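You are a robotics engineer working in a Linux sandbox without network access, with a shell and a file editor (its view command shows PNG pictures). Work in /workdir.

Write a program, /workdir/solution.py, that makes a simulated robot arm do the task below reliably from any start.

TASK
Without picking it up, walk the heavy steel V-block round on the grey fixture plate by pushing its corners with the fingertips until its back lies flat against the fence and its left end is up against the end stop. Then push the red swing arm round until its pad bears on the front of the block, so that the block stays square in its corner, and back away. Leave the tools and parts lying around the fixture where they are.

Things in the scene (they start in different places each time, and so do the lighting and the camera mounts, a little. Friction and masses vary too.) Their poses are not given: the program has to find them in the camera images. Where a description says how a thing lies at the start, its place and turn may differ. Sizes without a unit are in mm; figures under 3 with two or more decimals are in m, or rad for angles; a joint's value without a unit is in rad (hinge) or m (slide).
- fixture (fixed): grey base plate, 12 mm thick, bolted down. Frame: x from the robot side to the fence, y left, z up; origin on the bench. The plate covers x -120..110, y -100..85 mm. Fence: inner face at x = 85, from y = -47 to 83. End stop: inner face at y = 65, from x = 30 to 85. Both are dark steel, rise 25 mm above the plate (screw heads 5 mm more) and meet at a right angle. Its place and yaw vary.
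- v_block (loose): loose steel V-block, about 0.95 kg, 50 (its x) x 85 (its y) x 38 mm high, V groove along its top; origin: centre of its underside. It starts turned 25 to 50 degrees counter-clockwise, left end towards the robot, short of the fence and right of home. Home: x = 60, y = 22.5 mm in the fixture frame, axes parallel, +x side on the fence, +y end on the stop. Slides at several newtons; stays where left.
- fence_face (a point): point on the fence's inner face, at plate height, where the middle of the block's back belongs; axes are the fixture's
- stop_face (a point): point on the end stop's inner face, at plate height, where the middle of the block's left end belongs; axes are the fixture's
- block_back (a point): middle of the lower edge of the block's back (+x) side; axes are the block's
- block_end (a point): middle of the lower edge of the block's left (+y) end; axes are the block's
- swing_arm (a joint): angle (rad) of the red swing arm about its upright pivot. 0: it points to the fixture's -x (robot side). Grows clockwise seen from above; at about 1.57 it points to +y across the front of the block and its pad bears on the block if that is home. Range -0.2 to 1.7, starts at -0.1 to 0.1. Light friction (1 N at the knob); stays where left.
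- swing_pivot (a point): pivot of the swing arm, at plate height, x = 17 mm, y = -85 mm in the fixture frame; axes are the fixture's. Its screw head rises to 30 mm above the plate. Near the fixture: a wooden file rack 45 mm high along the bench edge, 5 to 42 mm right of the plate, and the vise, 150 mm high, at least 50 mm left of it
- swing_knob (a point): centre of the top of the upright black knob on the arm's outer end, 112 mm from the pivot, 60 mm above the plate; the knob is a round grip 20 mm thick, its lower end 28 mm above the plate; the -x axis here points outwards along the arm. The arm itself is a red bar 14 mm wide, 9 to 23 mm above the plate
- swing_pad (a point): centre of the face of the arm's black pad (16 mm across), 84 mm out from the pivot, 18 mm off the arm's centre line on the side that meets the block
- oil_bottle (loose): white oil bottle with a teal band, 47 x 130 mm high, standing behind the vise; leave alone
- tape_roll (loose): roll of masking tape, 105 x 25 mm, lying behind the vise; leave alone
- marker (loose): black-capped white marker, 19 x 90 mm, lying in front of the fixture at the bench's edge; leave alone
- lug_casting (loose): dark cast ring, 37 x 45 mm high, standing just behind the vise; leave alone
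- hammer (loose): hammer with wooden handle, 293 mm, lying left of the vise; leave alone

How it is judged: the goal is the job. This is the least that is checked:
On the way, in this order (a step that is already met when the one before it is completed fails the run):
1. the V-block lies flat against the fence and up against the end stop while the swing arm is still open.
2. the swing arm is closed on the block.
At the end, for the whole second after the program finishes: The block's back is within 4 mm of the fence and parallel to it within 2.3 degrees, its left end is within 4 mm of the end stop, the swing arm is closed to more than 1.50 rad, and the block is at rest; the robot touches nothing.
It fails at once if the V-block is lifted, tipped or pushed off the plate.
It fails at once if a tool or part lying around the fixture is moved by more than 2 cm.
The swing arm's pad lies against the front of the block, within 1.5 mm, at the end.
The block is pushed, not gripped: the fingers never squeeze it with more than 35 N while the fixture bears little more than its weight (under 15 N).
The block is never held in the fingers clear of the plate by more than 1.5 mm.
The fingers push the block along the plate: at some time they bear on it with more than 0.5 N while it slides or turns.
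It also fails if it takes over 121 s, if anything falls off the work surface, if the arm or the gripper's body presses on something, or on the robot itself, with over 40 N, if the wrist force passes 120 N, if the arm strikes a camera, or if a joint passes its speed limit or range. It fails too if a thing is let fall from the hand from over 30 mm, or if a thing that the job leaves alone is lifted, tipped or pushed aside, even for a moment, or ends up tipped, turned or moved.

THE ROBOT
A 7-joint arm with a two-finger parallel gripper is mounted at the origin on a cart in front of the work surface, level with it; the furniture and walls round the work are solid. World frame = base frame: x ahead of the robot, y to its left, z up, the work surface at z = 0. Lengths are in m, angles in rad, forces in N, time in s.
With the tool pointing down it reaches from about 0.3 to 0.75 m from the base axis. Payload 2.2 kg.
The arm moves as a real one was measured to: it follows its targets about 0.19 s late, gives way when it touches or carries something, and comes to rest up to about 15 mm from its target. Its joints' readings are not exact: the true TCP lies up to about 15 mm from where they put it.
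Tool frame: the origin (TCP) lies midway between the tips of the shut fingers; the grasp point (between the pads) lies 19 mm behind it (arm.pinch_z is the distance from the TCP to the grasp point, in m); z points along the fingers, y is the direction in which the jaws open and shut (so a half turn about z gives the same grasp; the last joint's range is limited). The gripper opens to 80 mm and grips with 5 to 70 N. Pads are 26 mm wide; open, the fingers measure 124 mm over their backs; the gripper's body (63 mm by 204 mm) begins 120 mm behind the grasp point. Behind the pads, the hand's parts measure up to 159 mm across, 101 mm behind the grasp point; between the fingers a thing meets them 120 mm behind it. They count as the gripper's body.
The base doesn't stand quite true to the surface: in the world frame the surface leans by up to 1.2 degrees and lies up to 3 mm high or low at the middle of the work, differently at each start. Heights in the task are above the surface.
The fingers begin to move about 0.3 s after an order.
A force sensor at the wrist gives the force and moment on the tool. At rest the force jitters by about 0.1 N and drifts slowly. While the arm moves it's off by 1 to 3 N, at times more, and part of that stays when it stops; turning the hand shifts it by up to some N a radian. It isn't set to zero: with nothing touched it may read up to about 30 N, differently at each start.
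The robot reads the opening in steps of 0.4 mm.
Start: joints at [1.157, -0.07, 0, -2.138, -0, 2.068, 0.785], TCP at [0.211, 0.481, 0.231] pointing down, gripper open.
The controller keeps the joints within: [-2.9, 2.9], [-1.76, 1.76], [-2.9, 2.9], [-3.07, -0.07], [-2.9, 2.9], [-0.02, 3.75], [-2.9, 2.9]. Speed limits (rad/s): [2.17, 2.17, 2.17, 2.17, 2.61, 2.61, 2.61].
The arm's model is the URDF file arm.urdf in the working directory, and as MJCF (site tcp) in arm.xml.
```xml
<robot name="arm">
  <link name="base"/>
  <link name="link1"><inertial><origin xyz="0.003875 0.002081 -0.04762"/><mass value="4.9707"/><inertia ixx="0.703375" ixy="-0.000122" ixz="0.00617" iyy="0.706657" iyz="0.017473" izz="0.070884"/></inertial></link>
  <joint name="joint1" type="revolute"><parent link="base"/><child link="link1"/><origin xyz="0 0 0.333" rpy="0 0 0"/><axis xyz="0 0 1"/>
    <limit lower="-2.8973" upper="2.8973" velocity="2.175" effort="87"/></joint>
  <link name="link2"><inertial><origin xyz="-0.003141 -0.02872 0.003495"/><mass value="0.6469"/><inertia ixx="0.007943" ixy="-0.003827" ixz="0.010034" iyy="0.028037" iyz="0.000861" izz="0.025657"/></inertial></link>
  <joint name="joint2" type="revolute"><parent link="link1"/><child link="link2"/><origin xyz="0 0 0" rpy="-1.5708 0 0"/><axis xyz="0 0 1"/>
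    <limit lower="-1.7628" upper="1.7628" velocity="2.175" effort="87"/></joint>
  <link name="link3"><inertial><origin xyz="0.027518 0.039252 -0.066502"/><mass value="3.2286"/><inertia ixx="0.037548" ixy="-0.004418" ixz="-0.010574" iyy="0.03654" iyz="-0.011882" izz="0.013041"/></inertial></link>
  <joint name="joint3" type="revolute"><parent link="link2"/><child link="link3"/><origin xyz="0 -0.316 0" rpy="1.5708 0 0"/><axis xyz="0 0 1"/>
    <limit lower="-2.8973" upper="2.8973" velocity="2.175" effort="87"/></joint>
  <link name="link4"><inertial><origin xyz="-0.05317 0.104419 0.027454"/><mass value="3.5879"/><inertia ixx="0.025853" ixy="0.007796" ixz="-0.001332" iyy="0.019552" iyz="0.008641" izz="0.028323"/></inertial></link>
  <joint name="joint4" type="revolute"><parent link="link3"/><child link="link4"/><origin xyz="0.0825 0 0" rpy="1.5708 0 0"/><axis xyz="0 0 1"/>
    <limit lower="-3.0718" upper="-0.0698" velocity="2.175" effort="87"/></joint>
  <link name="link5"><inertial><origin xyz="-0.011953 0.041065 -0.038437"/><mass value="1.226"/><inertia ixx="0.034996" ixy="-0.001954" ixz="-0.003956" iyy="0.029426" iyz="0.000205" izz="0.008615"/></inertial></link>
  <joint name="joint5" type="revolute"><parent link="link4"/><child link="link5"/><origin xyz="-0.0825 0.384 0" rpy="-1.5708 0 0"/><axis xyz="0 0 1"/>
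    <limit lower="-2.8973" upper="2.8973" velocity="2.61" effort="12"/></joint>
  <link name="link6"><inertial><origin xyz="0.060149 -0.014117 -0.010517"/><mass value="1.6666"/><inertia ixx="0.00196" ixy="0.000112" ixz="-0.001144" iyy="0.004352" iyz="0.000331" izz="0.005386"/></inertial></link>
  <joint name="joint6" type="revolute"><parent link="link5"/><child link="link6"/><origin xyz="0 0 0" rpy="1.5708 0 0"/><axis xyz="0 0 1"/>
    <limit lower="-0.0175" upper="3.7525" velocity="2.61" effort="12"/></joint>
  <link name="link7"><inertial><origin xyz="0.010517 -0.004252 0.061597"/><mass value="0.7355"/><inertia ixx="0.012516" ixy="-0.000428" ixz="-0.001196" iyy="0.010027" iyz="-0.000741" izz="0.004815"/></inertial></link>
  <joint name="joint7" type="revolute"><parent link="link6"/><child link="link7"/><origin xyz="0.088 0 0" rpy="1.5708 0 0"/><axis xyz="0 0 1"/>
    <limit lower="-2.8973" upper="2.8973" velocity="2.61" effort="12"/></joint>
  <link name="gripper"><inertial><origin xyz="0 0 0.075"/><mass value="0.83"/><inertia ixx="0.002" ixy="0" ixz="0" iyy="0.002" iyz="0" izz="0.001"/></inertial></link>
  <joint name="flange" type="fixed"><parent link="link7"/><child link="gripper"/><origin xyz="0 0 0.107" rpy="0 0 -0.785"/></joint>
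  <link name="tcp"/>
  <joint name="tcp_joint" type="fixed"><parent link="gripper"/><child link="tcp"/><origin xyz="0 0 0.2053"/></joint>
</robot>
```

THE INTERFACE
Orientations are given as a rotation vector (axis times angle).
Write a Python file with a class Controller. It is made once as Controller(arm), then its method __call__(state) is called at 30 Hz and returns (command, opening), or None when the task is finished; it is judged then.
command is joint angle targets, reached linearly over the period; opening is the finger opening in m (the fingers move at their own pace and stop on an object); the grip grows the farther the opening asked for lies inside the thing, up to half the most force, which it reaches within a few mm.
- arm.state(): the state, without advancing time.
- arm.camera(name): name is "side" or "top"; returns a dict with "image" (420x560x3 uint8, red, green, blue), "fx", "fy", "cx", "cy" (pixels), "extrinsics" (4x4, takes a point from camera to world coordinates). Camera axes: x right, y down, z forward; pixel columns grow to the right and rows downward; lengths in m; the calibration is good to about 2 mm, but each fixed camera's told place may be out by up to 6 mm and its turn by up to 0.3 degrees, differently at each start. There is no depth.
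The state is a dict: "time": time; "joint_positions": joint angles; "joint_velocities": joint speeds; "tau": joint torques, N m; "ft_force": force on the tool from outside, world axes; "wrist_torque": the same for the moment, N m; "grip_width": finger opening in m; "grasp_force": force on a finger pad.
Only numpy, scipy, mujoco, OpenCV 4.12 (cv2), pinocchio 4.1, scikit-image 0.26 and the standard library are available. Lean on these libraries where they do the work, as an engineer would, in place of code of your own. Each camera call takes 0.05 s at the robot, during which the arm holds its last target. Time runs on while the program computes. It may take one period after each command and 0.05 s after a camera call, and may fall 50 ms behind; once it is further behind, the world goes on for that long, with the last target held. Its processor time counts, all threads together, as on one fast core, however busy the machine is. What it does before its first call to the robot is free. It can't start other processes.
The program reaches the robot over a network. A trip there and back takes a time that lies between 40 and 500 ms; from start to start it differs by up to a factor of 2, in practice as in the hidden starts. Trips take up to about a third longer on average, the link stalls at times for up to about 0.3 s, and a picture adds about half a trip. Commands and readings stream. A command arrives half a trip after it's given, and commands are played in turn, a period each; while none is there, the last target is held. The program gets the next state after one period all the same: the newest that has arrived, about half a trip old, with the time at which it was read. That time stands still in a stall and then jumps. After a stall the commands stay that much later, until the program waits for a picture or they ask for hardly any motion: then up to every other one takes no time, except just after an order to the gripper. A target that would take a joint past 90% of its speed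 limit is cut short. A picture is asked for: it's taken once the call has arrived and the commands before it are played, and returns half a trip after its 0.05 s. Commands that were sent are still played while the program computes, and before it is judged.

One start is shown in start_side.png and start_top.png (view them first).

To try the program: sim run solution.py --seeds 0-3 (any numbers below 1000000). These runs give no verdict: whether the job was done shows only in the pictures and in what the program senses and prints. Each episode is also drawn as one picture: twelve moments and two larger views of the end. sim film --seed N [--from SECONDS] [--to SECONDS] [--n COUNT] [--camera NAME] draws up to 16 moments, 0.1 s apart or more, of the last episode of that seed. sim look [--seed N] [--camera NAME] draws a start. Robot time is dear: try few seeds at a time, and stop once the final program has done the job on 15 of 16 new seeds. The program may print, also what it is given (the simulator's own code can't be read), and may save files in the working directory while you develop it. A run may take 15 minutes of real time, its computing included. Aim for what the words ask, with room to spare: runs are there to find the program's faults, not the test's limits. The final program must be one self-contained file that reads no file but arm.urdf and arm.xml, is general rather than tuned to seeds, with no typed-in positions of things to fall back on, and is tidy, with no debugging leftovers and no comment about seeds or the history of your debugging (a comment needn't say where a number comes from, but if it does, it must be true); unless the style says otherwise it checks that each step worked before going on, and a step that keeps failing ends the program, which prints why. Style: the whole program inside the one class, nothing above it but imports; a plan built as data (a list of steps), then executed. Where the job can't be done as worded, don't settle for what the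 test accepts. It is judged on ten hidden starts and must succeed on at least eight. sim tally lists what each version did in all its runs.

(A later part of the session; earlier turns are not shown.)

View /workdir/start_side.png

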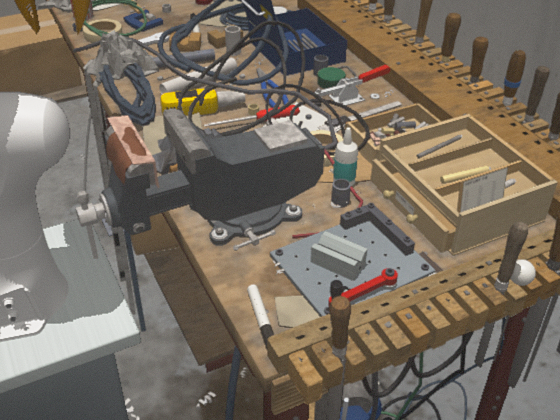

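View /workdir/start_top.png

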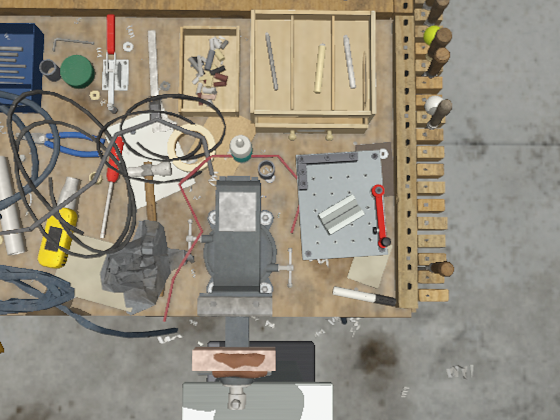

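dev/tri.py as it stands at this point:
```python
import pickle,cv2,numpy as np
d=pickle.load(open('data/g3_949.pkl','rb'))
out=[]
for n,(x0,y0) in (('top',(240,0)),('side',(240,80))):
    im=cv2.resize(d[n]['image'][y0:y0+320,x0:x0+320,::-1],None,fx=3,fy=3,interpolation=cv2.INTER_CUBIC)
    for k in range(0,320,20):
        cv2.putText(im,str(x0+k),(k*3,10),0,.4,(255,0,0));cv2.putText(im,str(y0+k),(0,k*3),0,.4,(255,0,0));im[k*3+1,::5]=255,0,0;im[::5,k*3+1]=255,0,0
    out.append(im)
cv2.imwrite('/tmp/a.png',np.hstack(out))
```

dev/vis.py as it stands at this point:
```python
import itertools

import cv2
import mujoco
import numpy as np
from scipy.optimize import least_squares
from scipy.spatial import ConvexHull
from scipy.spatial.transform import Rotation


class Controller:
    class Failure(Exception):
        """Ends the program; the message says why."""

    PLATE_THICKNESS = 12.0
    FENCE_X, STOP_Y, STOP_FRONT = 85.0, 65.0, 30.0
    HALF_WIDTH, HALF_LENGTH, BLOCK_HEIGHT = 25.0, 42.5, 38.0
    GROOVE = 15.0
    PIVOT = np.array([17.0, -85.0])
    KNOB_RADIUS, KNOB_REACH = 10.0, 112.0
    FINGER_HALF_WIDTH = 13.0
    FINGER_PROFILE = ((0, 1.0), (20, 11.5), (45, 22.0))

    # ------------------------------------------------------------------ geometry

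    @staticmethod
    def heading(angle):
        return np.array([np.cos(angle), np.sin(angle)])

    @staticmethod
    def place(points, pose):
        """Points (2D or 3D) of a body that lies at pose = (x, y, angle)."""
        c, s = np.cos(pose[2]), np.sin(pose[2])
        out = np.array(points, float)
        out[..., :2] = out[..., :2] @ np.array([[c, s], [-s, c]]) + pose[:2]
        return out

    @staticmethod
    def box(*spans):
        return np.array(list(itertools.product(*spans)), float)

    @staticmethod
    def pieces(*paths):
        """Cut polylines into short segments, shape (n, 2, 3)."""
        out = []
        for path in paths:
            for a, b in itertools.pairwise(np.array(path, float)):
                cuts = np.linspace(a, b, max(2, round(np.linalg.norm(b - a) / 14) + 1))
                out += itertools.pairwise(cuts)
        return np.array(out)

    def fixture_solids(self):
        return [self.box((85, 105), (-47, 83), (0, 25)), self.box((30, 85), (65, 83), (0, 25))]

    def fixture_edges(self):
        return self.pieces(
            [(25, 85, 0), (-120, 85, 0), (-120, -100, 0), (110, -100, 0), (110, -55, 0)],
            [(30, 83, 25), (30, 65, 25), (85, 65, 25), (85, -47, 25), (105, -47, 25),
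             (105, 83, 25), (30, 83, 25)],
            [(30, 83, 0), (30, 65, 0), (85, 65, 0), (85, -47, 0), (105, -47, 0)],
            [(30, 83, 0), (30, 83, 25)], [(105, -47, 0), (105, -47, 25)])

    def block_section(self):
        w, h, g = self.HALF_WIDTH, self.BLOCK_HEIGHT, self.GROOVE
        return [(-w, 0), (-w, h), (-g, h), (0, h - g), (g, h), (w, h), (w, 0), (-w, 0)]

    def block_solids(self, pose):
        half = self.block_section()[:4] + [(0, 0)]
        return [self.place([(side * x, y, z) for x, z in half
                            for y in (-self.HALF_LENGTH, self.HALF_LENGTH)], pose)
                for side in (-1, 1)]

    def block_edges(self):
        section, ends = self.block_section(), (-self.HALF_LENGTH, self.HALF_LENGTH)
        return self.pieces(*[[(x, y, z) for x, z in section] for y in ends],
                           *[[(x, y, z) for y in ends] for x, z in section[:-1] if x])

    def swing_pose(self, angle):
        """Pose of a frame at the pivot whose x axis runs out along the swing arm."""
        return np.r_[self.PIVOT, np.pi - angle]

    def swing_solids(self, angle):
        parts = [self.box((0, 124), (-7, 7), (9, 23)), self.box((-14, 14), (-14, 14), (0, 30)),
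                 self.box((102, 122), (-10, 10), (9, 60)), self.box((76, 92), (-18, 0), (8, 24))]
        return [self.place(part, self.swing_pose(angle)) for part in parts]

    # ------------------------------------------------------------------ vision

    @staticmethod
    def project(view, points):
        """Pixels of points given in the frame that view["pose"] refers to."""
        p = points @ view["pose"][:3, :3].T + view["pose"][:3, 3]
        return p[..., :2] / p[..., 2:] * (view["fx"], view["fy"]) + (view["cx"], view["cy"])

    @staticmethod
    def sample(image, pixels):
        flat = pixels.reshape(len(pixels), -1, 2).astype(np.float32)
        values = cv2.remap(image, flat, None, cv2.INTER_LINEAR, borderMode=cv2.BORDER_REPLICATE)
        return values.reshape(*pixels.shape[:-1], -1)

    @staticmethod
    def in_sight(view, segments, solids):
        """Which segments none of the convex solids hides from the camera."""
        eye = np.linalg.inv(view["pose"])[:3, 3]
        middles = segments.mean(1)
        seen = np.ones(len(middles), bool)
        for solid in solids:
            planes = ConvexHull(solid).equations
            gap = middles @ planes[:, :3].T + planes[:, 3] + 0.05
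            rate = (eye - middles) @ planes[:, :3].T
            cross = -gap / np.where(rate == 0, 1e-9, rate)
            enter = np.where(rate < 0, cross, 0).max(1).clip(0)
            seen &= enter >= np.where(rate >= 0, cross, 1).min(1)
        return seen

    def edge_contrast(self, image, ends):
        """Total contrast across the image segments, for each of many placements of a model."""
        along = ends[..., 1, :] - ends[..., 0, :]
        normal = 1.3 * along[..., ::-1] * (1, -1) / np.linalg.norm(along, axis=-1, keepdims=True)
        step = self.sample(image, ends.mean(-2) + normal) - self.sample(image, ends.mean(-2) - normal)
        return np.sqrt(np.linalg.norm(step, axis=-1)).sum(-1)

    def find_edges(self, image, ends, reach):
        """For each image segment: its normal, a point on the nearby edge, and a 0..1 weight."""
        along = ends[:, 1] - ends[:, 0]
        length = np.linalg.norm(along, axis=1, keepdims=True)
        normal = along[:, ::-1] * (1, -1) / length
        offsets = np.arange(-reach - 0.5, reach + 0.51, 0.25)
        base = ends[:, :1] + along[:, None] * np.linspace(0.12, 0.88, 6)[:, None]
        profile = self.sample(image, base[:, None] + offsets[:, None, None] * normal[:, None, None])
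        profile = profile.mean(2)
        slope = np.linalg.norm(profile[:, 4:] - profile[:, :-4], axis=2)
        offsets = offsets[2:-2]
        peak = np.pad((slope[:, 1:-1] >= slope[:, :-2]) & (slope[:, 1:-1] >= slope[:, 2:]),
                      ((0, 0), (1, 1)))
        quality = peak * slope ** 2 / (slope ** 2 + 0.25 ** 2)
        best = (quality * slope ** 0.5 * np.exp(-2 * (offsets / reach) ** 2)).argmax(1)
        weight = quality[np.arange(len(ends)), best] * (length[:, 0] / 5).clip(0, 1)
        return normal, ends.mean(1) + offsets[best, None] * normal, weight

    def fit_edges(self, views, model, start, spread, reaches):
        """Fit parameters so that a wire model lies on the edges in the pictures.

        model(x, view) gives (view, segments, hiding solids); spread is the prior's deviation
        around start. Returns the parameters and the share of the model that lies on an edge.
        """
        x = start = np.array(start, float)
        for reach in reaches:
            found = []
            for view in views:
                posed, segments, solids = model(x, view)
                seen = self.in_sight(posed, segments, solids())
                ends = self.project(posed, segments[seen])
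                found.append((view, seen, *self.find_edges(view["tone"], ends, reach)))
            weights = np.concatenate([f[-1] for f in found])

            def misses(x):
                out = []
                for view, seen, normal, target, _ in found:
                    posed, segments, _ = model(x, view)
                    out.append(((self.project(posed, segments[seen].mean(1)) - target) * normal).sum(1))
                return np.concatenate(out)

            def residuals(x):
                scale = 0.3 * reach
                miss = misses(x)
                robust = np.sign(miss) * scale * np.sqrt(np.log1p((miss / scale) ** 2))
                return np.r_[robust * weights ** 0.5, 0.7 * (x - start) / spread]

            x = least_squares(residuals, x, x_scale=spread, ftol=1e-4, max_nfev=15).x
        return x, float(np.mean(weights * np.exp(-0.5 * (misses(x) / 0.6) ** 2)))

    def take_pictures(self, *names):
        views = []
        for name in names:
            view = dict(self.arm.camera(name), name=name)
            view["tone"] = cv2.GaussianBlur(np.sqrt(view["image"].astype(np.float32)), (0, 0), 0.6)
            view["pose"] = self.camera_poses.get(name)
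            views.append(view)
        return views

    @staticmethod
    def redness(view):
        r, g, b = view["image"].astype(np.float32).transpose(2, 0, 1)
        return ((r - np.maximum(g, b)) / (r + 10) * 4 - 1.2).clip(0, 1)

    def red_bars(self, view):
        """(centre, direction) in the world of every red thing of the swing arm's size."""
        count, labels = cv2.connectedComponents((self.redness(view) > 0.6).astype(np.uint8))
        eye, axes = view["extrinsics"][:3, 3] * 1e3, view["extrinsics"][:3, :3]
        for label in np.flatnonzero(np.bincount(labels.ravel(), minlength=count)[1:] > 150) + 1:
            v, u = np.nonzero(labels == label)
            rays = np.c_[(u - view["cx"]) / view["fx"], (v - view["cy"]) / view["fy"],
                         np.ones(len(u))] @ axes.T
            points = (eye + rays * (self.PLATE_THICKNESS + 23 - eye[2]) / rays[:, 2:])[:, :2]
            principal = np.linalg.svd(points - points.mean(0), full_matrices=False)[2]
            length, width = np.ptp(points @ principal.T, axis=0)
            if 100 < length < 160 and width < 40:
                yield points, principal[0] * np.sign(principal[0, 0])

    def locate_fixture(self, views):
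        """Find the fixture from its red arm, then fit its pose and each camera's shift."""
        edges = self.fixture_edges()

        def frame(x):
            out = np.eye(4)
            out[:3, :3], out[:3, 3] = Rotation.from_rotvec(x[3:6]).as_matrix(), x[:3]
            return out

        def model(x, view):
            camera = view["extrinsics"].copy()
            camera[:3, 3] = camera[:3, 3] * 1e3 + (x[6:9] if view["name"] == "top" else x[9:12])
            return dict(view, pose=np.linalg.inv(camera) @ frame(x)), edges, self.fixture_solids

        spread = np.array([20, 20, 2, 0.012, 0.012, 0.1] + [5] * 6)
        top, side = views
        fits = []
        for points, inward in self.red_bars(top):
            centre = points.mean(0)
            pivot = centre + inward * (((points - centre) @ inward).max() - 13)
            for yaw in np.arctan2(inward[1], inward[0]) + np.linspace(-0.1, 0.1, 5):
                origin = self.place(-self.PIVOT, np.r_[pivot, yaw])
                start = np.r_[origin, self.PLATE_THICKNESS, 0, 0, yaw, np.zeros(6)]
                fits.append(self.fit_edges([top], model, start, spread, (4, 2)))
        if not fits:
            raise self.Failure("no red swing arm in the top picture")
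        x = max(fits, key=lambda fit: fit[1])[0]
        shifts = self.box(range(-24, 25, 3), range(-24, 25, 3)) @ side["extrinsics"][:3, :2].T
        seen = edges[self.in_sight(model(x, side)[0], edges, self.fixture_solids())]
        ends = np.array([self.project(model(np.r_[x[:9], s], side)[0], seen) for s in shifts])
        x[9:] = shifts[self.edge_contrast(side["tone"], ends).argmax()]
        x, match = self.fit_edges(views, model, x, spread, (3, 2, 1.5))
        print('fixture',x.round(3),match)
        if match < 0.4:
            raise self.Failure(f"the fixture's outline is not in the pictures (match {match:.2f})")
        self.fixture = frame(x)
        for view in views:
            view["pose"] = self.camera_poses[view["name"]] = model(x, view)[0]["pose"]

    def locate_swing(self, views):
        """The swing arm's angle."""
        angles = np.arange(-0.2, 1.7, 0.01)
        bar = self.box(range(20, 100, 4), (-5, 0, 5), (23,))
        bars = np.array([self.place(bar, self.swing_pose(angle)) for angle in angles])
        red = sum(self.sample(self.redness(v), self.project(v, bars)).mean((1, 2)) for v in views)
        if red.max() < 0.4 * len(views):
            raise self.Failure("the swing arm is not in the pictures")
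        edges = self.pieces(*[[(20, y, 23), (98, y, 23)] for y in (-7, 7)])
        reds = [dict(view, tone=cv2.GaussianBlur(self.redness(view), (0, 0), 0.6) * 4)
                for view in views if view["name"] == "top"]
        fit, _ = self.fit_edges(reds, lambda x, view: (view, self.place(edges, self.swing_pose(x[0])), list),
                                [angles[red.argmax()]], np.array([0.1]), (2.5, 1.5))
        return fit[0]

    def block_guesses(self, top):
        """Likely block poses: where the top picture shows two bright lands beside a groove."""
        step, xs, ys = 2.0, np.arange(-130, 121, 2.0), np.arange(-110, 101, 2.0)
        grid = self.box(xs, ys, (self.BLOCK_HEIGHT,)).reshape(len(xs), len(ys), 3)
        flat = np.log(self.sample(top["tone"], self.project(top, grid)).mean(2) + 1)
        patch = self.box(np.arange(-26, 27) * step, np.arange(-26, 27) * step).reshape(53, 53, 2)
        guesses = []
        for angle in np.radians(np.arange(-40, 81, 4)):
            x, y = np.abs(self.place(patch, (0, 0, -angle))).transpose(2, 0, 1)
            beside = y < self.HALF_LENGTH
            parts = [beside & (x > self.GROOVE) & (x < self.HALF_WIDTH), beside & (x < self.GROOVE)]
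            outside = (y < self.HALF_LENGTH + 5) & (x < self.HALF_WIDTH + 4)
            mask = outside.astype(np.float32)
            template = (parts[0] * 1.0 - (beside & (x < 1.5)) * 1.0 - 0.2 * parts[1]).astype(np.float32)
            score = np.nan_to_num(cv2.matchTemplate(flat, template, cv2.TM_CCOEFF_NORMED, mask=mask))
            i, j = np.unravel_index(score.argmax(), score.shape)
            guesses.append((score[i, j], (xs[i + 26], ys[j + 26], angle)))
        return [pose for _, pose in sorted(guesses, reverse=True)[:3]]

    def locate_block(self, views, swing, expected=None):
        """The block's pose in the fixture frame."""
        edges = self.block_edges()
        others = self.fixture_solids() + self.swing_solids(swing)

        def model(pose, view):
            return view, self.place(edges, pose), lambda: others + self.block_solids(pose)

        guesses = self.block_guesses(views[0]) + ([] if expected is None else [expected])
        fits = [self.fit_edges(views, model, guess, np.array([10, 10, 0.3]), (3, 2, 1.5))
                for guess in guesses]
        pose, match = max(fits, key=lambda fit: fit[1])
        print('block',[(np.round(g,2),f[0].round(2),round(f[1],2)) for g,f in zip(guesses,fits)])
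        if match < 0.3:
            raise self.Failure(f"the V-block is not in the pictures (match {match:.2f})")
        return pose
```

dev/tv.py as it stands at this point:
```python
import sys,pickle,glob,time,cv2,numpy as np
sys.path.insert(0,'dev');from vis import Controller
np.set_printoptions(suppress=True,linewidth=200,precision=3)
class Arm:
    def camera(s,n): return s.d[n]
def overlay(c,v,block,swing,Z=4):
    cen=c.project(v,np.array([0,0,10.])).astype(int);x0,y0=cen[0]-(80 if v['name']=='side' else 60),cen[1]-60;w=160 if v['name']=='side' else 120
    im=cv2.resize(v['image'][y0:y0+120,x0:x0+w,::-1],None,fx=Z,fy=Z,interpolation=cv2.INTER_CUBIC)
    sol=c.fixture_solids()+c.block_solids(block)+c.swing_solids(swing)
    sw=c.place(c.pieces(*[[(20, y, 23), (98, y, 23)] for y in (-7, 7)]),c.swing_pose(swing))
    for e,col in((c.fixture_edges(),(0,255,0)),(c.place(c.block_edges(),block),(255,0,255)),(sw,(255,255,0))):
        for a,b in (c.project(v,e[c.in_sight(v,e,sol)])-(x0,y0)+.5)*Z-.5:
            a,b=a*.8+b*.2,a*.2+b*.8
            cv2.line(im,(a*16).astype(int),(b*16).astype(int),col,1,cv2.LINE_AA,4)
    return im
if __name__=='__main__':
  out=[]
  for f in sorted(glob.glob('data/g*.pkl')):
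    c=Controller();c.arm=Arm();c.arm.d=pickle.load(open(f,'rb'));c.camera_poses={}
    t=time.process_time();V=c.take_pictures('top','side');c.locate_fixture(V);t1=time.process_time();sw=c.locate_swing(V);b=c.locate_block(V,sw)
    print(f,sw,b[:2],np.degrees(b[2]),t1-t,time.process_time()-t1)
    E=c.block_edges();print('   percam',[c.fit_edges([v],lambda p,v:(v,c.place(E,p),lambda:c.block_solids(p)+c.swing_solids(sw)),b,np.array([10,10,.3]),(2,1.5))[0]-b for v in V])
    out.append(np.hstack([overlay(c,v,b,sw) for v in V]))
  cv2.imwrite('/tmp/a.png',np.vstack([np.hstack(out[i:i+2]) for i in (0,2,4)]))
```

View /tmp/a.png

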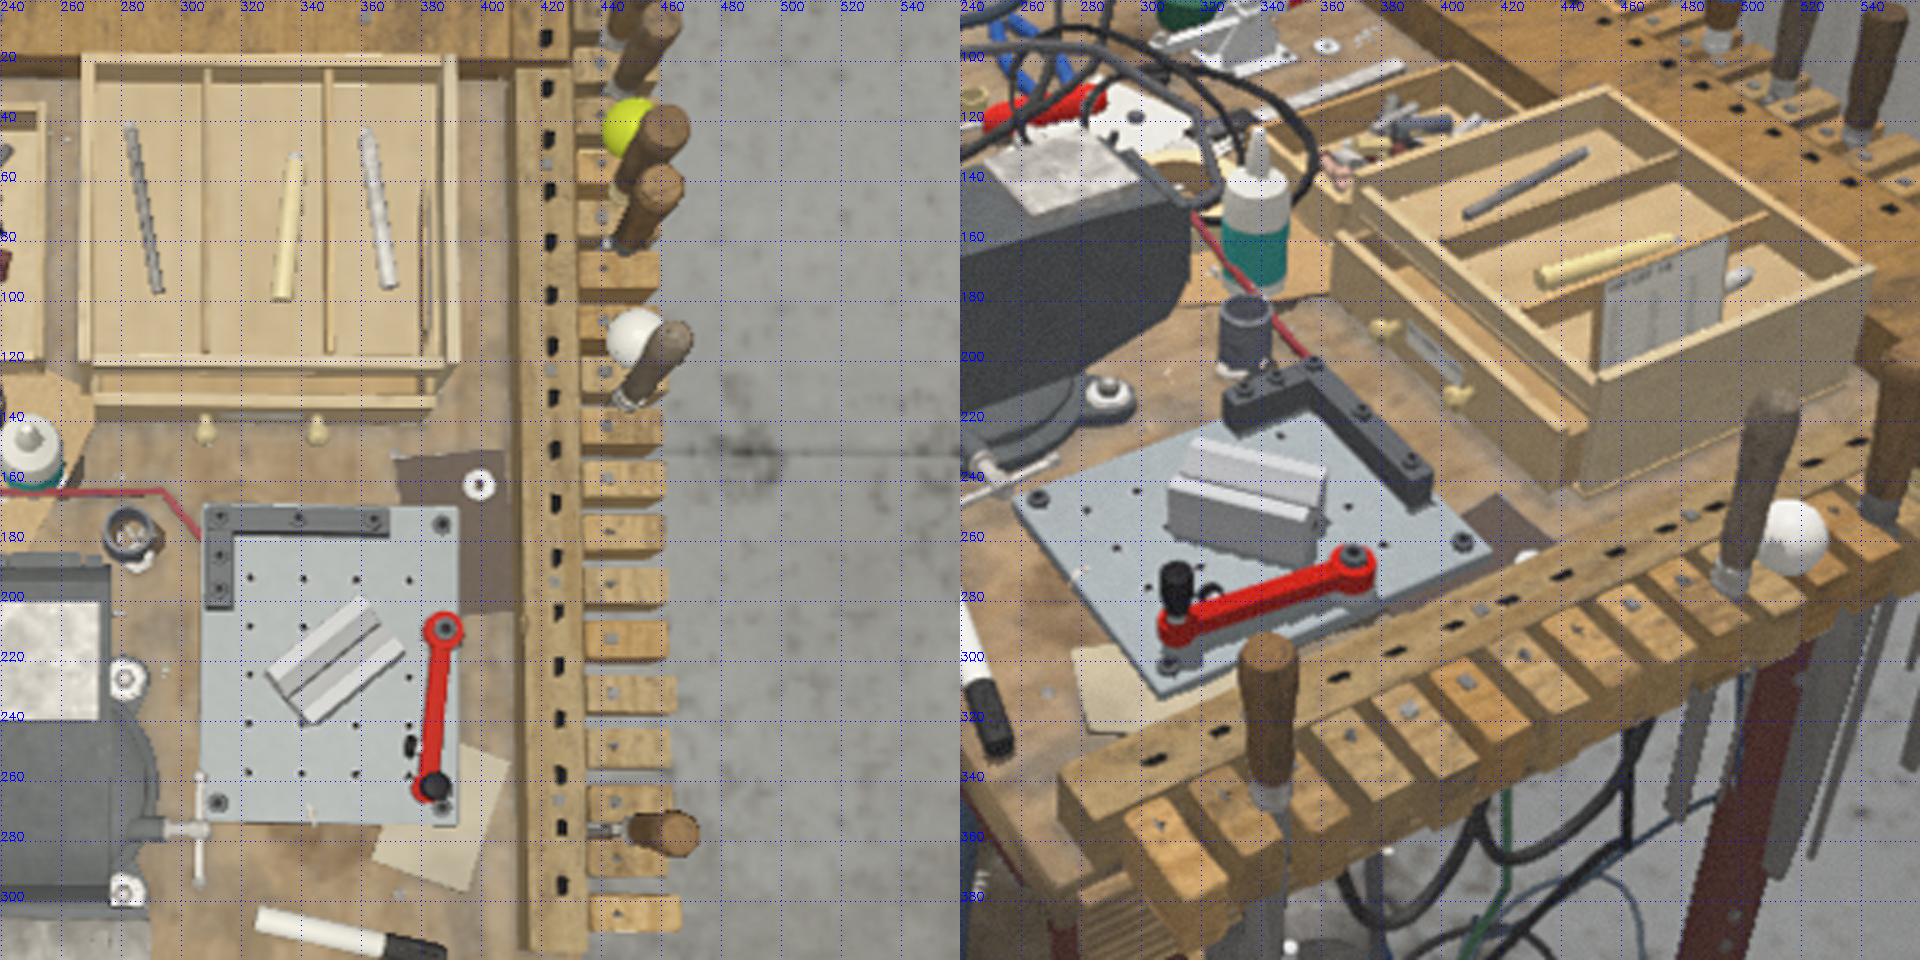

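```bash
cd /workdir; python - <<'E'
import pickle,numpy as np
d=pickle.load(open('data/g3_949.pkl','rb'))
def ray(c,p):
    E=c['extrinsics'];r=E[:3,:3]@[(p[0]-c['cx'])/c['fx'],(p[1]-c['cy'])/c['fy'],1];return E[:3,3],r/np.linalg.norm(r)
for n,a,b in [('handle',(466,278),(343,297)),('box',(392,122),(453,206)),('vise',(272,240),(265,150)),('h2',(464,113),(511,215)),('vh',(307,258),(272,233)),('rack slot',(427,295),(304,333))]:
    (o1,r1),(o2,r2)=ray(d['top'],a),ray(d['side'],b);t=np.linalg.lstsq(np.c_[r1,-r2],o2-o1,rcond=None)[0];print(n,((o1+r1*t[0])*1e3).round(),((o2+r2*t[1])*1e3).round())
E
python - <<'E'
s=open('/workdir/dev/vis.py').read()
i=s.index("    PLATE_THICKNESS");j=s.index("    # ------------------------------------------------------------------ geometry")
head='''    # Lengths are in mm. Places are in the fixture's frame, with z = 0 on top of the plate.
    PLATE_THICKNESS = 12.0
    FENCE_X, STOP_Y, STOP_FRONT = 85.0, 65.0, 30.0
    HALF_WIDTH, HALF_LENGTH, BLOCK_HEIGHT, GROOVE = 25.0, 42.5, 38.0, 14.0
    PIVOT = np.array([17.0, -85.0])
    KNOB_RADIUS, KNOB_REACH, SWING_SHUT = 10.0, 112.0, np.pi / 2
    FINGER_HALF_WIDTH = 13.0
    FINGER_PROFILE = ((0, 1.0), (13, 8.5), (33, 18.5), (53, 26.5))  # (above the tip, thickness)

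    # Pushing.
    PUSH_HEIGHT, KNOB_HEIGHT, HOVER_HEIGHT = 12.0, 41.0, 75.0
    LOOKOUT = np.array([-140.0, -25.0, 110.0])  # from here the hand hides nothing of the work
    LEAN = np.radians(4)  # the fingertips lead, so that they meet the block low down
    STANDOFF, OVERSHOOT = 10.0, 6.0
    CORNER_LEVER = 31.0  # from the middle of the block's front to the outer fingertip
    FRICTION_RADIUS = 49.0  # the block's friction moment over its friction force, at most
    STAGING_Y = 9.0  # the block meets the fence here, well clear of the end stop
    PUSH_SPEED, PUSH_FORCE, FORCE_LIMIT = 25.0, 8.0, 25.0  # mm/s, N, N
    GAP_TOLERANCE, ANGLE_TOLERANCE = 2.0, np.radians(1.5)

    # The arm behaves as springs at the joints and at the flange, with dry friction (SI units).
    PERIOD, TIME_LIMIT = 1 / 30, 118.0
    JOINT_SPRING = np.diag([40.0, 30, 50, 25, 35, 25, 10])
    FLANGE_SPRING = np.diag([400.0, 400, 400, 15, 15, 15])
    JOINT_FRICTION = np.array([0.8, 1.0, 0.6, 0.7, 0.4, 0.5, 0.3])
    LINK_DELAY, OBSERVER_TIME = 0.3, 0.35

    def __init__(self, arm):
        self.arm = arm
        self.model = mujoco.MjModel.from_xml_path("arm.xml")
        self.data = mujoco.MjData(self.model)
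        self.state = None
        self.fixture, self.camera_poses = None, {}
        self.block = self.swing = self.hand_error = None
        self.goal = self.joints = None
        self.opening, self.firmness = 0.0, 0.0
        self.force_zero = self.force = self.contact = np.zeros(3)
        self.load = np.zeros(7)
        self.slip = collections.deque([np.zeros(7)], round(self.LINK_DELAY / self.PERIOD))
        self.plan = [
            dict(name="find the fixture", act=self.survey,
                 done=lambda: self.block is not None, tries=3),
            dict(name="calibrate the hand", act=self.calibrate,
                 done=lambda: self.hand_error is not None, tries=2),
            dict(name="turn the block", act=self.turn_block, done=self.block_turned, tries=3),
            dict(name="push the block to the fence", act=self.push_to_fence,
                 done=self.block_on_fence, tries=3),
            dict(name="push the block to the end stop", act=self.push_home,
                 done=self.block_home, tries=4),
            dict(name="close the swing arm", act=self.close_swing, done=self.block_clamped, tries=3),
        ]
        self.program = self.execute()

    def __call__(self, state):
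        previous, self.state = self.state, state
        self.observe(previous or state)
        try:
            next(self.program)
        except StopIteration:
            return None
        return self.command(), self.opening * 1e-3

    # ------------------------------------------------------------------ the plan's steps

    def execute(self):
        """Repeat each step of the plan until its check holds; give up if it keeps failing."""
        for step in self.plan:
            tries, trouble = 0, None
            while not step["done"]():
                if tries == step["tries"] or self.state["time"] > self.TIME_LIMIT - 15:
                    print(f"gave up: could not {step['name']} in {tries} tries and "
                          f"{self.state['time']:.0f} s: {trouble or self.report()}")
                    return
                tries, trouble = tries + 1, None
                try:
                    yield from step["act"]()
                except self.Failure as failure:
                    trouble = failure
                    print(f"{step['name']}: {failure}")
                    yield from self.recover()
            print(f"{self.state['time']:5.1f} s  {step['name']}: done; {self.report()}")

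    def recover(self):
        """After a failed try: get clear and see how things lie now."""
        try:
            if self.goal is not None:
                yield from self.look()
        except self.Failure as failure:
            print(f"while recovering: {failure}")
        yield from self.pause(0.2)

    def survey(self):
        views = self.take_pictures("top", "side")
        self.locate_fixture(views)
        self.swing = self.locate_swing(views)
        self.block = self.locate_block(views)
        yield

    def calibrate(self):
        """Find where the fingertips really are: touch the plate and see where they stand."""
        spot = self.free_spot()
        eye = np.linalg.inv(self.camera_poses["side"])[:3, 3]
        yaw = np.arctan2(*(spot - eye[:2])[::-1])
        if self.goal is None:
            yield from self.fly_in(spot, yaw)
        yield from self.move([*spot, self.HOVER_HEIGHT, yaw, 0])
        yield from self.move([*spot, 26, yaw, 0])
        yield from self.settle(4)
        self.tare()
        touched = yield from self.move([*spot, -28, yaw, 0], speed=16, until=lambda: self.force[2] > 3)
        if not touched:
            raise self.Failure("the fingertips did not meet the plate")
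        yield from self.pause(0.4)
        view, = self.take_pictures("side")
        yield from self.pause(0.3)
        read = self.tip()
        error = np.r_[self.locate_fingertips(view, read[:2], yaw), 0] - read
        print('hand error',error.round(1),spot,self.force.round(1))
        if np.linalg.norm(error) > 32:
            raise self.Failure(f"the fingertips seem {np.linalg.norm(error):.0f} mm out of place")
        self.hand_error = error
        self.goal[:3] += error
        yield from self.rise()

    def turn_block(self):
        """Walk the block round with the fingertips at its trailing front corner."""
        side = np.sign(self.block[2])
        poses = self.best_walk(self.block)
        arrived = [abs(pose[2]) < 1e-3 or min(self.fence_gaps(pose)) < 4 for pose in poses]
        poses = poses[:max(arrived.index(True), 4) + 1]
        opening = 20.0
        yield from self.push_front(poses, side * (self.CORNER_LEVER - opening / 2 - 1), opening)

    def push_to_fence(self):
        """Push the block on to the fence with a fingertip at each of its front corners."""
        poses = self.best_walk(self.block)
        poses = np.vstack([poses, poses[-1] + (self.OVERSHOOT, 0, 0)])
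        yield from self.push_front(poses, 0, 54.0)

    def push_home(self):
        """Slide the block along the fence to the end stop; seat it anew if it has left the fence."""
        if max(self.fence_gaps(self.block)) > 5 or self.stop_gap(self.block) < self.GAP_TOLERANCE:
            yield from self.push_to_fence()
            return
        start = self.place((-6, -self.HALF_LENGTH - self.FINGER_HALF_WIDTH), self.block)
        end = (self.FENCE_X - self.HALF_WIDTH - 3,
               self.STOP_Y - 2 * self.HALF_LENGTH - self.FINGER_HALF_WIDTH + self.OVERSHOOT)
        path = [(*point, self.PUSH_HEIGHT, np.pi / 2, self.LEAN) for point in (start, end)]
        yield from self.push(path, 0.0, 0.7 * self.PUSH_SPEED, self.PUSH_FORCE)

    def close_swing(self):
        """Push the knob round its arc until the pad bears on the block."""
        if self.swing > self.SWING_SHUT - 0.02:
            yield from self.look()
            return
        behind = (self.KNOB_REACH, self.KNOB_RADIUS + self.FINGER_HALF_WIDTH)
        angles = np.linspace(self.swing, self.SWING_SHUT + self.OVERSHOOT / self.KNOB_REACH, 40)
        path = [(*self.place(behind, self.swing_pose(angle)), self.KNOB_HEIGHT, np.pi / 2 - angle, 0)
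                for angle in angles]
        yield from self.push(path, 8.0, 1.2 * self.PUSH_SPEED, 0.6 * self.PUSH_FORCE)

    # ------------------------------------------------------------------ the steps' checks

    def fence_gaps(self, pose):
        """How far the two ends of the block's back are from the fence."""
        back = self.box((self.HALF_WIDTH,), (-self.HALF_LENGTH, self.HALF_LENGTH))
        return self.FENCE_X - self.place(back, pose)[:, 0]

    def stop_gap(self, pose):
        return self.STOP_Y - self.place((0, self.HALF_LENGTH), pose)[1]

    def block_turned(self):
        angle = abs(np.degrees(self.block[2]))
        return angle < 12 or (angle < 25 and min(self.fence_gaps(self.block)) < 15)

    def block_on_fence(self):
        return max(self.fence_gaps(self.block)) < 1.5 * self.GAP_TOLERANCE

    def block_home(self):
        return (max(self.fence_gaps(self.block).mean(), abs(self.stop_gap(self.block)))
                < self.GAP_TOLERANCE and abs(self.block[2]) < self.ANGLE_TOLERANCE)

    def block_clamped(self):
        return self.block_home() and self.swing > self.SWING_SHUT - 0.03

    def report(self):
        if self.block is None:
            return "nothing found yet"
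        return (f"block {self.fence_gaps(self.block).mean():.1f} mm from the fence, "
                f"{self.stop_gap(self.block):.1f} mm from the stop, turned "
                f"{np.degrees(self.block[2]):.1f} deg; swing arm at {self.swing:.3f} rad")

    # ------------------------------------------------------------------ push planning

    def free_spot(self):
        """The place on the front of the plate that is farthest from everything."""
        spots = self.box(range(-100, -59, 5), range(-40, 46, 5))
        things = np.vstack([self.place(self.block_edges(), self.block).reshape(-1, 3),
                            *self.swing_solids(self.swing)])[:, :2]
        room = np.linalg.norm(spots[:, None] - things, axis=2).min(1)
        to_rim = np.minimum(spots[:, 0] + 135, 70 - spots[:, 1])
        return spots[np.minimum(room, to_rim).argmax()]

    def walk(self, pose, slant):
        """The block's poses, 2 mm apart, until it lies on the fence.

        The push is on the trailing front corner, slanted clockwise from the face's normal.
        Friction on the plate is modelled by an ellipsoidal limit surface.
        """
        x, y, angle = pose
        lever = self.CORNER_LEVER * np.cos(slant) - np.sign(angle) * self.HALF_WIDTH * np.sin(slant)
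        turn = 2 * lever / self.FRICTION_RADIUS ** 2
        poses = [pose]
        while len(poses) < 2 or angle or x < self.FENCE_X - self.HALF_WIDTH:
            x, y = (x, y) + 2 * self.heading(angle - slant)
            angle -= np.clip(angle, -turn, turn)
            x = min(x, self.FENCE_X - self.HALF_WIDTH * np.cos(angle)
                    - self.HALF_LENGTH * abs(np.sin(angle)))
            poses.append((x, y, angle))
        return np.array(poses)

    def best_walk(self, pose):
        """The walk that keeps clear of the end stop and ends near the staging place."""
        back = self.box((self.HALF_WIDTH,), np.linspace(0, self.HALF_LENGTH, 12))

        def cost(slant):
            poses = self.walk(pose, slant)
            x, y = np.vstack([self.place(back, p) for p in poses]).T
            snag = y[abs(x - self.STOP_FRONT) < 6].max(initial=0) - (self.STOP_Y - 8)
            rub = y[x > self.STOP_FRONT].max() - max(self.STOP_Y - 4, y[len(back) - 1])
            return (5 * max(snag, 0) + 2 * max(rub, 0) + 0.4 * abs(np.degrees(slant))
                    + 0.5 * max(abs(poses[-1, 1] - self.STAGING_Y) - 4, 0) * (pose[0] < 50))

        return self.walk(pose, min(np.radians(np.arange(-20, 23, 2)), key=cost))

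    def push_front(self, poses, offset, opening):
        """Lead the block through the poses; offset is the hand's place along the block's front."""
        behind = (-self.HALF_WIDTH - self.FINGER_HALF_WIDTH, offset)
        path = [(*self.place(behind, pose), self.PUSH_HEIGHT, pose[2], self.LEAN) for pose in poses]
        print('plan',poses[0].round(2),poses[-1].round(2))
        yield from self.push(path, opening, self.PUSH_SPEED, self.PUSH_FORCE, poses[-1])

    # ------------------------------------------------------------------ motions
    # A hand pose is (x, y, z, yaw, lean); the fingers' flat sides face along the yaw.

    def push(self, path, opening, speed, force, expected=None):
        """Come down behind the path's start, push along it, let go, and look at the result."""
        start = np.array(path[0])
        start[:2] -= self.STANDOFF * self.heading(start[3])
        self.opening = opening
        yield from self.move([*start[:2], self.HOVER_HEIGHT, *start[3:]])
        yield from self.settle(3)
        self.tare()
        self.firmness = 2.0
        if (yield from self.move(start, speed=55, until=lambda: self.force[2] > 6)):
            raise self.Failure("the fingers came down on something")
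        yield from self.settle(2.5)
        self.tare()
        self.firmness = force
        jammed = lambda: np.linalg.norm(self.force) > self.FORCE_LIMIT
        if (yield from self.move(*path, speed=speed, until=jammed)):
            raise self.Failure("the push met too much resistance")
        yield from self.settle(1.5, least=1.2, until=jammed)
        print('push end',self.force.round(1),(self.tip()-self.goal[:3]).round(1))
        yield from self.let_go()
        yield from self.look(expected)

    def let_go(self):
        """Back straight off from whatever the fingers were pushing."""
        self.firmness = 0.0
        back = self.goal.copy()
        back[:2] = self.tip()[:2] - 7 * self.heading(back[3])
        yield from self.move(back, speed=40)
        yield from self.pause(1.0, until=lambda: np.linalg.norm(self.force[:2]) < 2)

    def rise(self):
        if self.goal[2] < self.HOVER_HEIGHT:
            yield from self.move([*self.goal[:2], self.HOVER_HEIGHT, *self.goal[3:]])

    def look(self, expected=None):
        """Take the hand out of the way and measure the block and the swing arm."""
        if self.firmness > 2:
            yield from self.let_go()
        yield from self.rise()
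        yield from self.move([*self.LOOKOUT, np.clip(self.goal[3], 0, 0.8), 0])
        views = self.take_pictures("top", "side")
        self.swing = self.locate_swing(views)
        self.block = self.locate_block(views, self.block if expected is None else expected)
        print(round(self.state['time'],1),self.report())
        yield

    def fly_in(self, spot, yaw):
        """From the start pose, swing high over the vise to a place above the spot."""
        self.joints = np.array(self.state["joint_positions"])
        position, axes = self.kinematics(self.joints)[:2]
        forward = self.fixture[:3, :3].T @ axes[:, 0]
        self.goal = np.r_[self.to_fixture(position), np.arctan2(forward[1], forward[0]), 0]
        high = 300.0
        yield from self.move([*self.goal[:2], high, *self.goal[3:]], [*spot, high, yaw, 0],
                             [*spot, self.HOVER_HEIGHT, yaw, 0], speed=330, rounding=0.6)

    def move(self, *poses, speed=180.0, until=None, rounding=0.3):
        """Move the goal through the poses; returns True if until() stopped it on the way."""
        path = np.array([self.goal, *poses], float)
        steps = np.diff(path, axis=0)
        lengths = np.maximum(np.linalg.norm(steps[:, :3], axis=1), speed / 1.5 * abs(steps[:, 3:]).max(1))
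        times = np.r_[0, np.cumsum(lengths + 1e-6)] / speed
        window = round(rounding / self.PERIOD)
        ticks = np.arange(1 - window, times[-1] / self.PERIOD + window) * self.PERIOD
        track = np.array([np.convolve(np.interp(ticks, times, axis), np.ones(window) / window, "valid")
                          for axis in path.T]).T
        for self.goal in track:
            yield
            if until and until():
                return True
        return False

    def pause(self, seconds, until=None):
        for _ in range(round(seconds / self.PERIOD)):
            yield
            if until and until():
                return

    def settle(self, tolerance, least=0.4, until=None):
        """Wait, not for long, until the hand has reached the goal."""
        yield from self.pause(least, until)
        yield from self.pause(1.0, lambda: np.linalg.norm(self.tip() - self.goal[:3]) < tolerance
                              or (until and until()))

    # ------------------------------------------------------------------ servo

    def kinematics(self, joints):
        """The TCP's position (m), its axes and its Jacobian, and the flange's Jacobian."""
        self.data.qpos[:] = joints
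        mujoco.mj_kinematics(self.model, self.data)
        mujoco.mj_comPos(self.model, self.data)
        site, at_tcp, at_flange = self.data.site("tcp"), np.zeros((6, 7)), np.zeros((6, 7))
        mujoco.mj_jacSite(self.model, self.data, at_tcp[:3], at_tcp[3:], site.id)
        mujoco.mj_jacBody(self.model, self.data, at_flange[:3], at_flange[3:],
                          self.model.body("gripper").id)
        return site.xpos.copy(), site.xmat.reshape(3, 3).copy(), at_tcp, at_flange

    def to_fixture(self, position):
        return (position * 1e3 - self.fixture[:3, 3]) @ self.fixture[:3, :3]

    def correction(self):
        return np.zeros(3) if self.hand_error is None else self.hand_error

    def tip(self):
        """Where the fingertips are now."""
        return self.to_fixture(self.kinematics(self.state["joint_positions"])[0]) + self.correction()

    def tare(self):
        self.force_zero, self.force = self.force_zero + self.force, np.zeros(3)

    def observe(self, previous):
        """Track the contact force, and the joint torque that neither it nor the model explains."""
        state, data = self.state, self.data
        if previous is state:
            self.force_zero = np.array(state["ft_force"])
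        self.force = self.force + 0.4 * (state["ft_force"] - self.force_zero - self.force)
        elapsed = state["time"] - previous["time"]
        if elapsed <= 0 or self.goal is None:
            return
        jacobian = self.kinematics(state["joint_positions"])[2]
        data.qvel[:] = state["joint_velocities"]
        data.qacc[:] = (data.qvel - previous["joint_velocities"]) / max(elapsed, self.PERIOD)
        mujoco.mj_inverse(self.model, data)
        load = (state["tau"] - data.qfrc_inverse + jacobian[:3].T @ self.force
                - self.JOINT_FRICTION * self.slip[0])
        gain = self.PERIOD / self.OBSERVER_TIME
        self.load = self.load + gain * (load.clip(-5, 5) - self.load)
        self.contact = self.contact + gain * (self.force - self.contact)

    def command(self):
        """Joint targets for the goal, shifted so that the arm's springs carry friction and load.

        Contact is overcome only up to self.firmness newtons; beyond that the arm stays soft.
        """
        if self.goal is None:
            return np.array(self.state["joint_positions"]) if self.joints is None else self.joints
        axes = self.fixture[:3, :3]
        position = (axes @ (self.goal[:3] - self.correction()) + self.fixture[:3, 3]) * 1e-3
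        attitude = axes @ Rotation.from_euler("ZYX", [self.goal[3], -self.goal[4], np.pi]).as_matrix()
        joints, moving = self.joints.copy(), [0, 1, 3, 4, 5, 6]
        for _ in range(2):
            now, turned, at_tcp, at_flange = self.kinematics(joints)
            error = np.r_[position - now, Rotation.from_matrix(attitude @ turned.T).as_rotvec()]
            joints[moving] += np.linalg.solve(at_tcp[:, moving], error)
        self.slip.append((self.slip[-1] + (joints - self.joints) / 0.002).clip(-1, 1))
        self.joints = joints
        contact = self.contact * min(1, self.firmness / (np.linalg.norm(self.contact) + 1e-9))
        torque = self.load + self.JOINT_FRICTION * self.slip[-1] - at_tcp[:3].T @ contact
        spring = self.JOINT_SPRING + at_flange.T @ self.FLANGE_SPRING @ at_flange
        return joints + np.linalg.solve(spring, torque)

'''
s=s[:i]+head+s[j:]
s=s.replace("import itertools\n","import collections\nimport itertools\n")
s=s.replace('"""Ends the program; the message says why."""','"""One try at a step has failed; the message says why."""')
s=s.replace("(85, 105)","(85, 103)").replace("(105, ","(103, ")
# swing arm silhouette
i=s.index("        edges = self.pieces(*[[(20, y, 23)");j=s.index("    def block_guesses")
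s=s[:i]+'''        start = angles[red.argmax()]

        def model(x, view):
            eye = np.linalg.inv(view["pose"])[:2, 3]
            beside = (eye - self.PIVOT) @ self.heading(1.5 * np.pi - start)
            outline = [[(reach, y, 9 if beside / y > 1 else 23) for reach in (24, 98)] for y in (-7, 7)]
            return view, self.place(self.pieces(*outline), self.swing_pose(x[0])), list

        tinted = [dict(view, tone=view["tone"][..., 0] - view["tone"][..., 1]) for view in views]
        return self.fit_edges(tinted, model, [start], np.array([0.1]), (2.5, 1.5))[0][0]

    def locate_fingertips(self, view, guess, yaw):
        """Where the shut fingers stand on the plate, from their ochre silhouette."""
        r, g, b = view["image"].astype(np.float32).transpose(2, 0, 1) + 1
        ochre = (((0.55 - b / r) / 0.2).clip(0, 1) * (g > 0.5 * r)).astype(np.float32)
        step, half, search = 0.5, 50, 64
        span = np.arange(-half - search, half + search + 1) * step
        grid = self.box(span + guess[0], span + guess[1], (0,)).reshape(len(span), len(span), 3)
        on_plate = self.sample(ochre, self.project(view, grid))[..., 0]
        wedge = self.place([(x, side * thick, z) for z, thick in self.FINGER_PROFILE for side in (-1, 1)
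                            for x in (-self.FINGER_HALF_WIDTH, self.FINGER_HALF_WIDTH)], (*guess, yaw))
        eye = np.linalg.inv(view["pose"])[:3, 3]
        shadow = (eye + (wedge - eye) * eye[2] / (eye[2] - wedge[:, 2:]))[:, :2] - guess
        outline = cv2.convexHull(np.round((shadow[:, ::-1] / step + half) * 16).astype(np.int32))
        template = cv2.fillConvexPoly(np.zeros((2 * half + 1,) * 2, np.float32), outline, 1, shift=4)
        _, match, _, (j, i) = cv2.minMaxLoc(cv2.matchTemplate(on_plate, template, cv2.TM_CCOEFF_NORMED))
        print('finger match',match)
        if match < 0.75:
            raise self.Failure(f"the fingertips are not in the side picture (match {match:.2f})")
        return guess + (np.array([i, j]) - search) * step

'''+s[j:]
s=s.replace("def locate_block(self, views, swing, expected=None)","def locate_block(self, views, expected=None)").replace("self.swing_solids(swing)\n","self.swing_solids(self.swing)\n")
s=s.replace('''        guesses = self.block_guesses(views[0]) + ([] if expected is None else [expected])
        fits = [self.fit_edges(views, model, guess, np.array([10, 10, 0.3]), (3, 2, 1.5))
                for guess in guesses]
''','''        def sharpened(guess):
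            poses = guess + self.box(range(-8, 9, 2), range(-8, 9, 2), (-0.08, -0.04, 0, 0.04, 0.08))
            contrast = 0
            for view in views:
                seen = edges[self.in_sight(view, self.place(edges, guess), others + self.block_solids(guess))]
                ends = self.project(view, np.array([self.place(seen, pose) for pose in poses]))
                contrast += self.edge_contrast(view["tone"], ends)
            return poses[contrast.argmax()]

        guesses = self.block_guesses(views[0]) + ([] if expected is None else [expected])
        fits = [self.fit_edges(views, model, sharpened(guess), np.array([10, 10, 0.3]), (2.5, 1.5))
                for guess in np.array(guesses)]
''').replace("sorted(guesses, reverse=True)[:3]","sorted(guesses, reverse=True)[:2]")
open('/workdir/solution.py','w').write(s)
E
cd /workdir; sed -i "s/sys.path.insert(0,'dev');from vis import Controller/sys.path[:0]=['dev','.'];from solution import Controller/; s/c=Controller();c.arm=Arm();/c=Controller(Arm());/; s/sw=c.locate_swing(V);b=c.locate_block(V,sw)/sw=c.swing=c.locate_swing(V);b=c.locate_block(V)/" dev/tv.py dev/cal.py; OMP_NUM_THREADS=1 python dev/tv.py; OMP_NUM_THREADS=1 python dev/cal.py | head -26
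```

```text
handle [ 392. -367.  150.] [ 389. -365.  149.]
box [ 711. -240.   96.] [ 705. -236.   94.]
vise [464.   4. 161.] [461.   5. 160.]
h2 [ 711. -367.  166.] [ 705. -364.  164.]
vh [436. -68.  27.] [431. -66.  27.]
rack slot [ 359. -316.   42.] [ 354. -314.   42.]
fixture [ 498.559 -151.638   10.527   -0.      -0.015    0.013    0.81     1.375    4.787   -0.83    -1.368    4.421] 0.7703734580355721
block [(array([-10.  ,   0.  ,   0.77]), array([-13.28,   3.52,   0.75]), 0.73), (array([-10. ,   0. ,   0.7]), array([-13.28,   3.48,   0.75]), 0.72)]
data/g0_953.pkl 0.05238077678015161 [-13.282   3.518] 43.15125597826076 0.280915072 0.71364492
   percam [array([-0.043, -0.125, -0.006]), array([ 0.155, -0.007,  0.002])]
fixture [ 510.399 -139.379   11.183    0.009   -0.002   -0.103   -0.091    1.449    2.849    1.802   -4.533   -0.194] 0.7686916000174212
block [(array([-8.  , -2.  ,  0.56]), array([-8.25, -3.61,  0.56]), 0.69), (array([-8.  ,  0.  ,  0.49]), array([-8.22, -3.68,  0.56]), 0.68)]
data/g1_952.pkl -0.015999065852828728 [-8.254 -3.612] 31.84672174067073 0.3289140020000001 0.7205225379999998
   percam [array([-0.291,  0.123, -0.   ]), array([ 0.36 , -0.243,  0.004])]
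fixture [ 538.175 -151.148   11.142    0.003    0.017    0.005    0.123    1.351    5.19    -7.748    9.49     7.262] 0.8127044651990458
block [(array([-24.  , -14.  ,   0.49]), array([-26.52,  -9.43,   0.53]), 0.72), (array([-24.  , -14.  ,   0.56]), array([-26.5 ,  -9.32,   0.53]), 0.71)]
data/g2_951.pkl 0.09742697653799469 [-26.524  -9.428] 30.465139075976392 0.34724716199999994 0.7117993760000001
   percam [array([-0.004, -0.327,  0.002]), array([ 0.084,  0.36 , -0.001])]
fixture [ 523.685 -151.774   11.528    0.007    0.004   -0.015    0.2      1.207    0.913    5.973   -2.634    4.255] 0.8011146071248681
block [(array([ -4. , -10. ,   0.7]), array([-6.76, -7.53,  0.7 ]), 0.71), (array([ -4.  , -10.  ,   0.77]), array([-6.71, -7.57,  0.7 ]), 0.71)]
data/g3_949.pkl 0.08331238892670573 [-6.706 -7.568] 39.92288545386615 0.3191523589999994 0.7177612300000007
   percam [array([-0.108, -0.182, -0.002]), array([0.143, 0.329, 0.005])]
fixture [ 495.595 -154.204   10.274    0.021   -0.006   -0.027   -0.487    1.412    9.337    0.337   -1.381    1.448] 0.7676768690237662
block [(array([-10.  , -10.  ,   0.84]), array([-14.04,  -4.31,   0.85]), 0.79), (array([-10.  , -10.  ,   0.91]), array([-14.03,  -4.37,   0.85]), 0.79)]
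data/g4_988.pkl 0.04127224462663164 [-14.029  -4.367] 48.43425289728516 0.3304524689999999 0.7172298160000006
   percam [array([-0.25 ,  0.019,  0.001]), array([0.234, 0.352, 0.004])]
fixture [ 529.432 -162.817   11.432    0.002    0.009   -0.026    0.991    1.337    1.389   -2.846   -4.728   -2.524] 0.8093424546444824
block [(array([-2.  , -8.  ,  0.56]), array([-5.67, -3.39,  0.59]), 0.7), (array([-2.  , -8.  ,  0.63]), array([-5.63, -3.44,  0.59]), 0.7)]
data/g5_991.pkl 0.023007559137585298 [-5.625 -3.442] 33.54133941007019 0.3276983360000001 0.7197541459999997
   percam [array([ 0.05 , -0.501,  0.001]), array([-0.101,  0.384, -0.009])]
fixture [ 526.568 -124.886   10.695    0.001    0.006    0.09     0.899    0.856    6.177   -3.657    0.596    1.957] 0.8468456763196512
block [(array([-24.  , -10.  ,   0.84]), array([-28.99,  -6.33,   0.85]), 0.72), (array([-24.  , -10.  ,   0.91]), array([-29.  ,  -6.34,   0.85]), 0.72)]
data/g6_985.pkl 0.0424405172104369 [-28.995  -6.339] 48.63808753584832 0.323289076 0.7123681240000002
   percam [array([-0.009, -0.147, -0.006]), array([-0.047,  0.338,  0.013])]
fixture [ 520.062 -155.192   10.867    0.014   -0.011    0.077   -0.506    0.784    6.295    5.674   -3.474    0.895] 0.8343673226070553
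block [(array([-12.  , -20.  ,   0.84]), array([-15.87, -16.79,   0.82]), 0.74), (array([-14.  , -20.  ,   0.77]), array([-15.89, -16.78,   0.83]), 0.73)]
data/g7_994.pkl 0.08080319033326565 [-15.875 -16.787] 47.26471693398854 0.33345237600000033 0.6958997129999993
   percam [array([-0.33 , -0.132, -0.   ]), array([0.324, 0.295, 0.001])]
fixture [ 547.243 -140.      10.958   -0.001    0.007   -0.075    1.862    1.158    2.425   12.335   -6.266    6.466] 0.842875592782377
block [(array([-10.  ,  -2.  ,   0.49]), array([-13.6 ,   2.05,   0.54]), 0.69), (array([-10.  ,  -2.  ,   0.56]), array([-13.66,   2.06,   0.54]), 0.69)]
data/g8_1018.pkl 0.057752655495403045 [-13.596   2.049] 30.759902601870156 0.33422977599999903 0.7084188480000009
   percam [array([-0.457, -0.171,  0.002]), array([ 0.215,  0.222, -0.002])]
fixture [ 527.404 -151.23    11.535   -0.       0.003    0.056    1.085    1.019    2.097   -1.685    3.787    5.473] 0.81151682423356
block [(array([ -6.  , -14.  ,   0.63]), array([-9.06, -9.48,  0.6 ]), 0.73), (array([ -6.  , -16.  ,   0.56]), array([-9.07, -9.49,  0.6 ]), 0.74)]
data/g9_1017.pkl -0.07425347319620144 [-9.069 -9.487] 34.35881727507902 0.38113389899999994 0.6977890989999995
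   percam [array([-0.358, -0.124,  0.003]), array([ 0.303,  0.259, -0.   ])]
[[-2.867 -2.473  0.714  0.523 13.805 13.973]
 [-0.735 -2.438  0.384  0.611 13.789 13.236]
 [-0.394 -2.204  0.175 -0.083 13.876 13.263]
 [-1.981 -2.677  0.551  0.408 13.934 14.147]
 [-2.883 -2.622  0.202  0.392 13.701 13.666]
 [-0.616 -2.621  0.364  0.504 13.971 13.881]
 [ 0.092 -2.576  0.408  0.039 13.888 13.999]
 [-2.759 -2.482  0.284  0.483 13.808 14.058]
 [-1.653 -2.739  0.005  0.206 13.854 13.706]
 [-1.243 -2.441  0.269  0.741 13.922 13.349]]
[[ 55.007  50.089   0.313   0.178]
 [ 55.012  11.937   0.204   0.303]
 [ 55.02  -26.165   0.328   0.282]
 [ 54.941 -64.417   0.303   0.239]
 [-85.582  50.013   0.434   0.192]
 [-85.689  12.127   0.36    0.439]
 [-50.264  49.973   0.254   0.228]
 [-85.571 -26.336   0.265   0.326]
 [ 55.853  51.418   0.246   0.493]
 [ 55.544  13.287   0.971   0.342]
 [ 55.545 -24.805   0.5     0.17 ]
 [ 55.569 -62.932   0.256   0.32 ]
 [-84.59   51.614   0.305   0.646]
 [-84.693  13.548   0.294   0.509]
 [-49.486  51.605   0.216   0.291]
 [-83.812 -25.817   0.925   2.196]]
[ WARN:0@11.571] global loadsave.cpp:1063 imwrite_ Unsupported depth image for selected encoder is fallbacked to CV_8U.
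```

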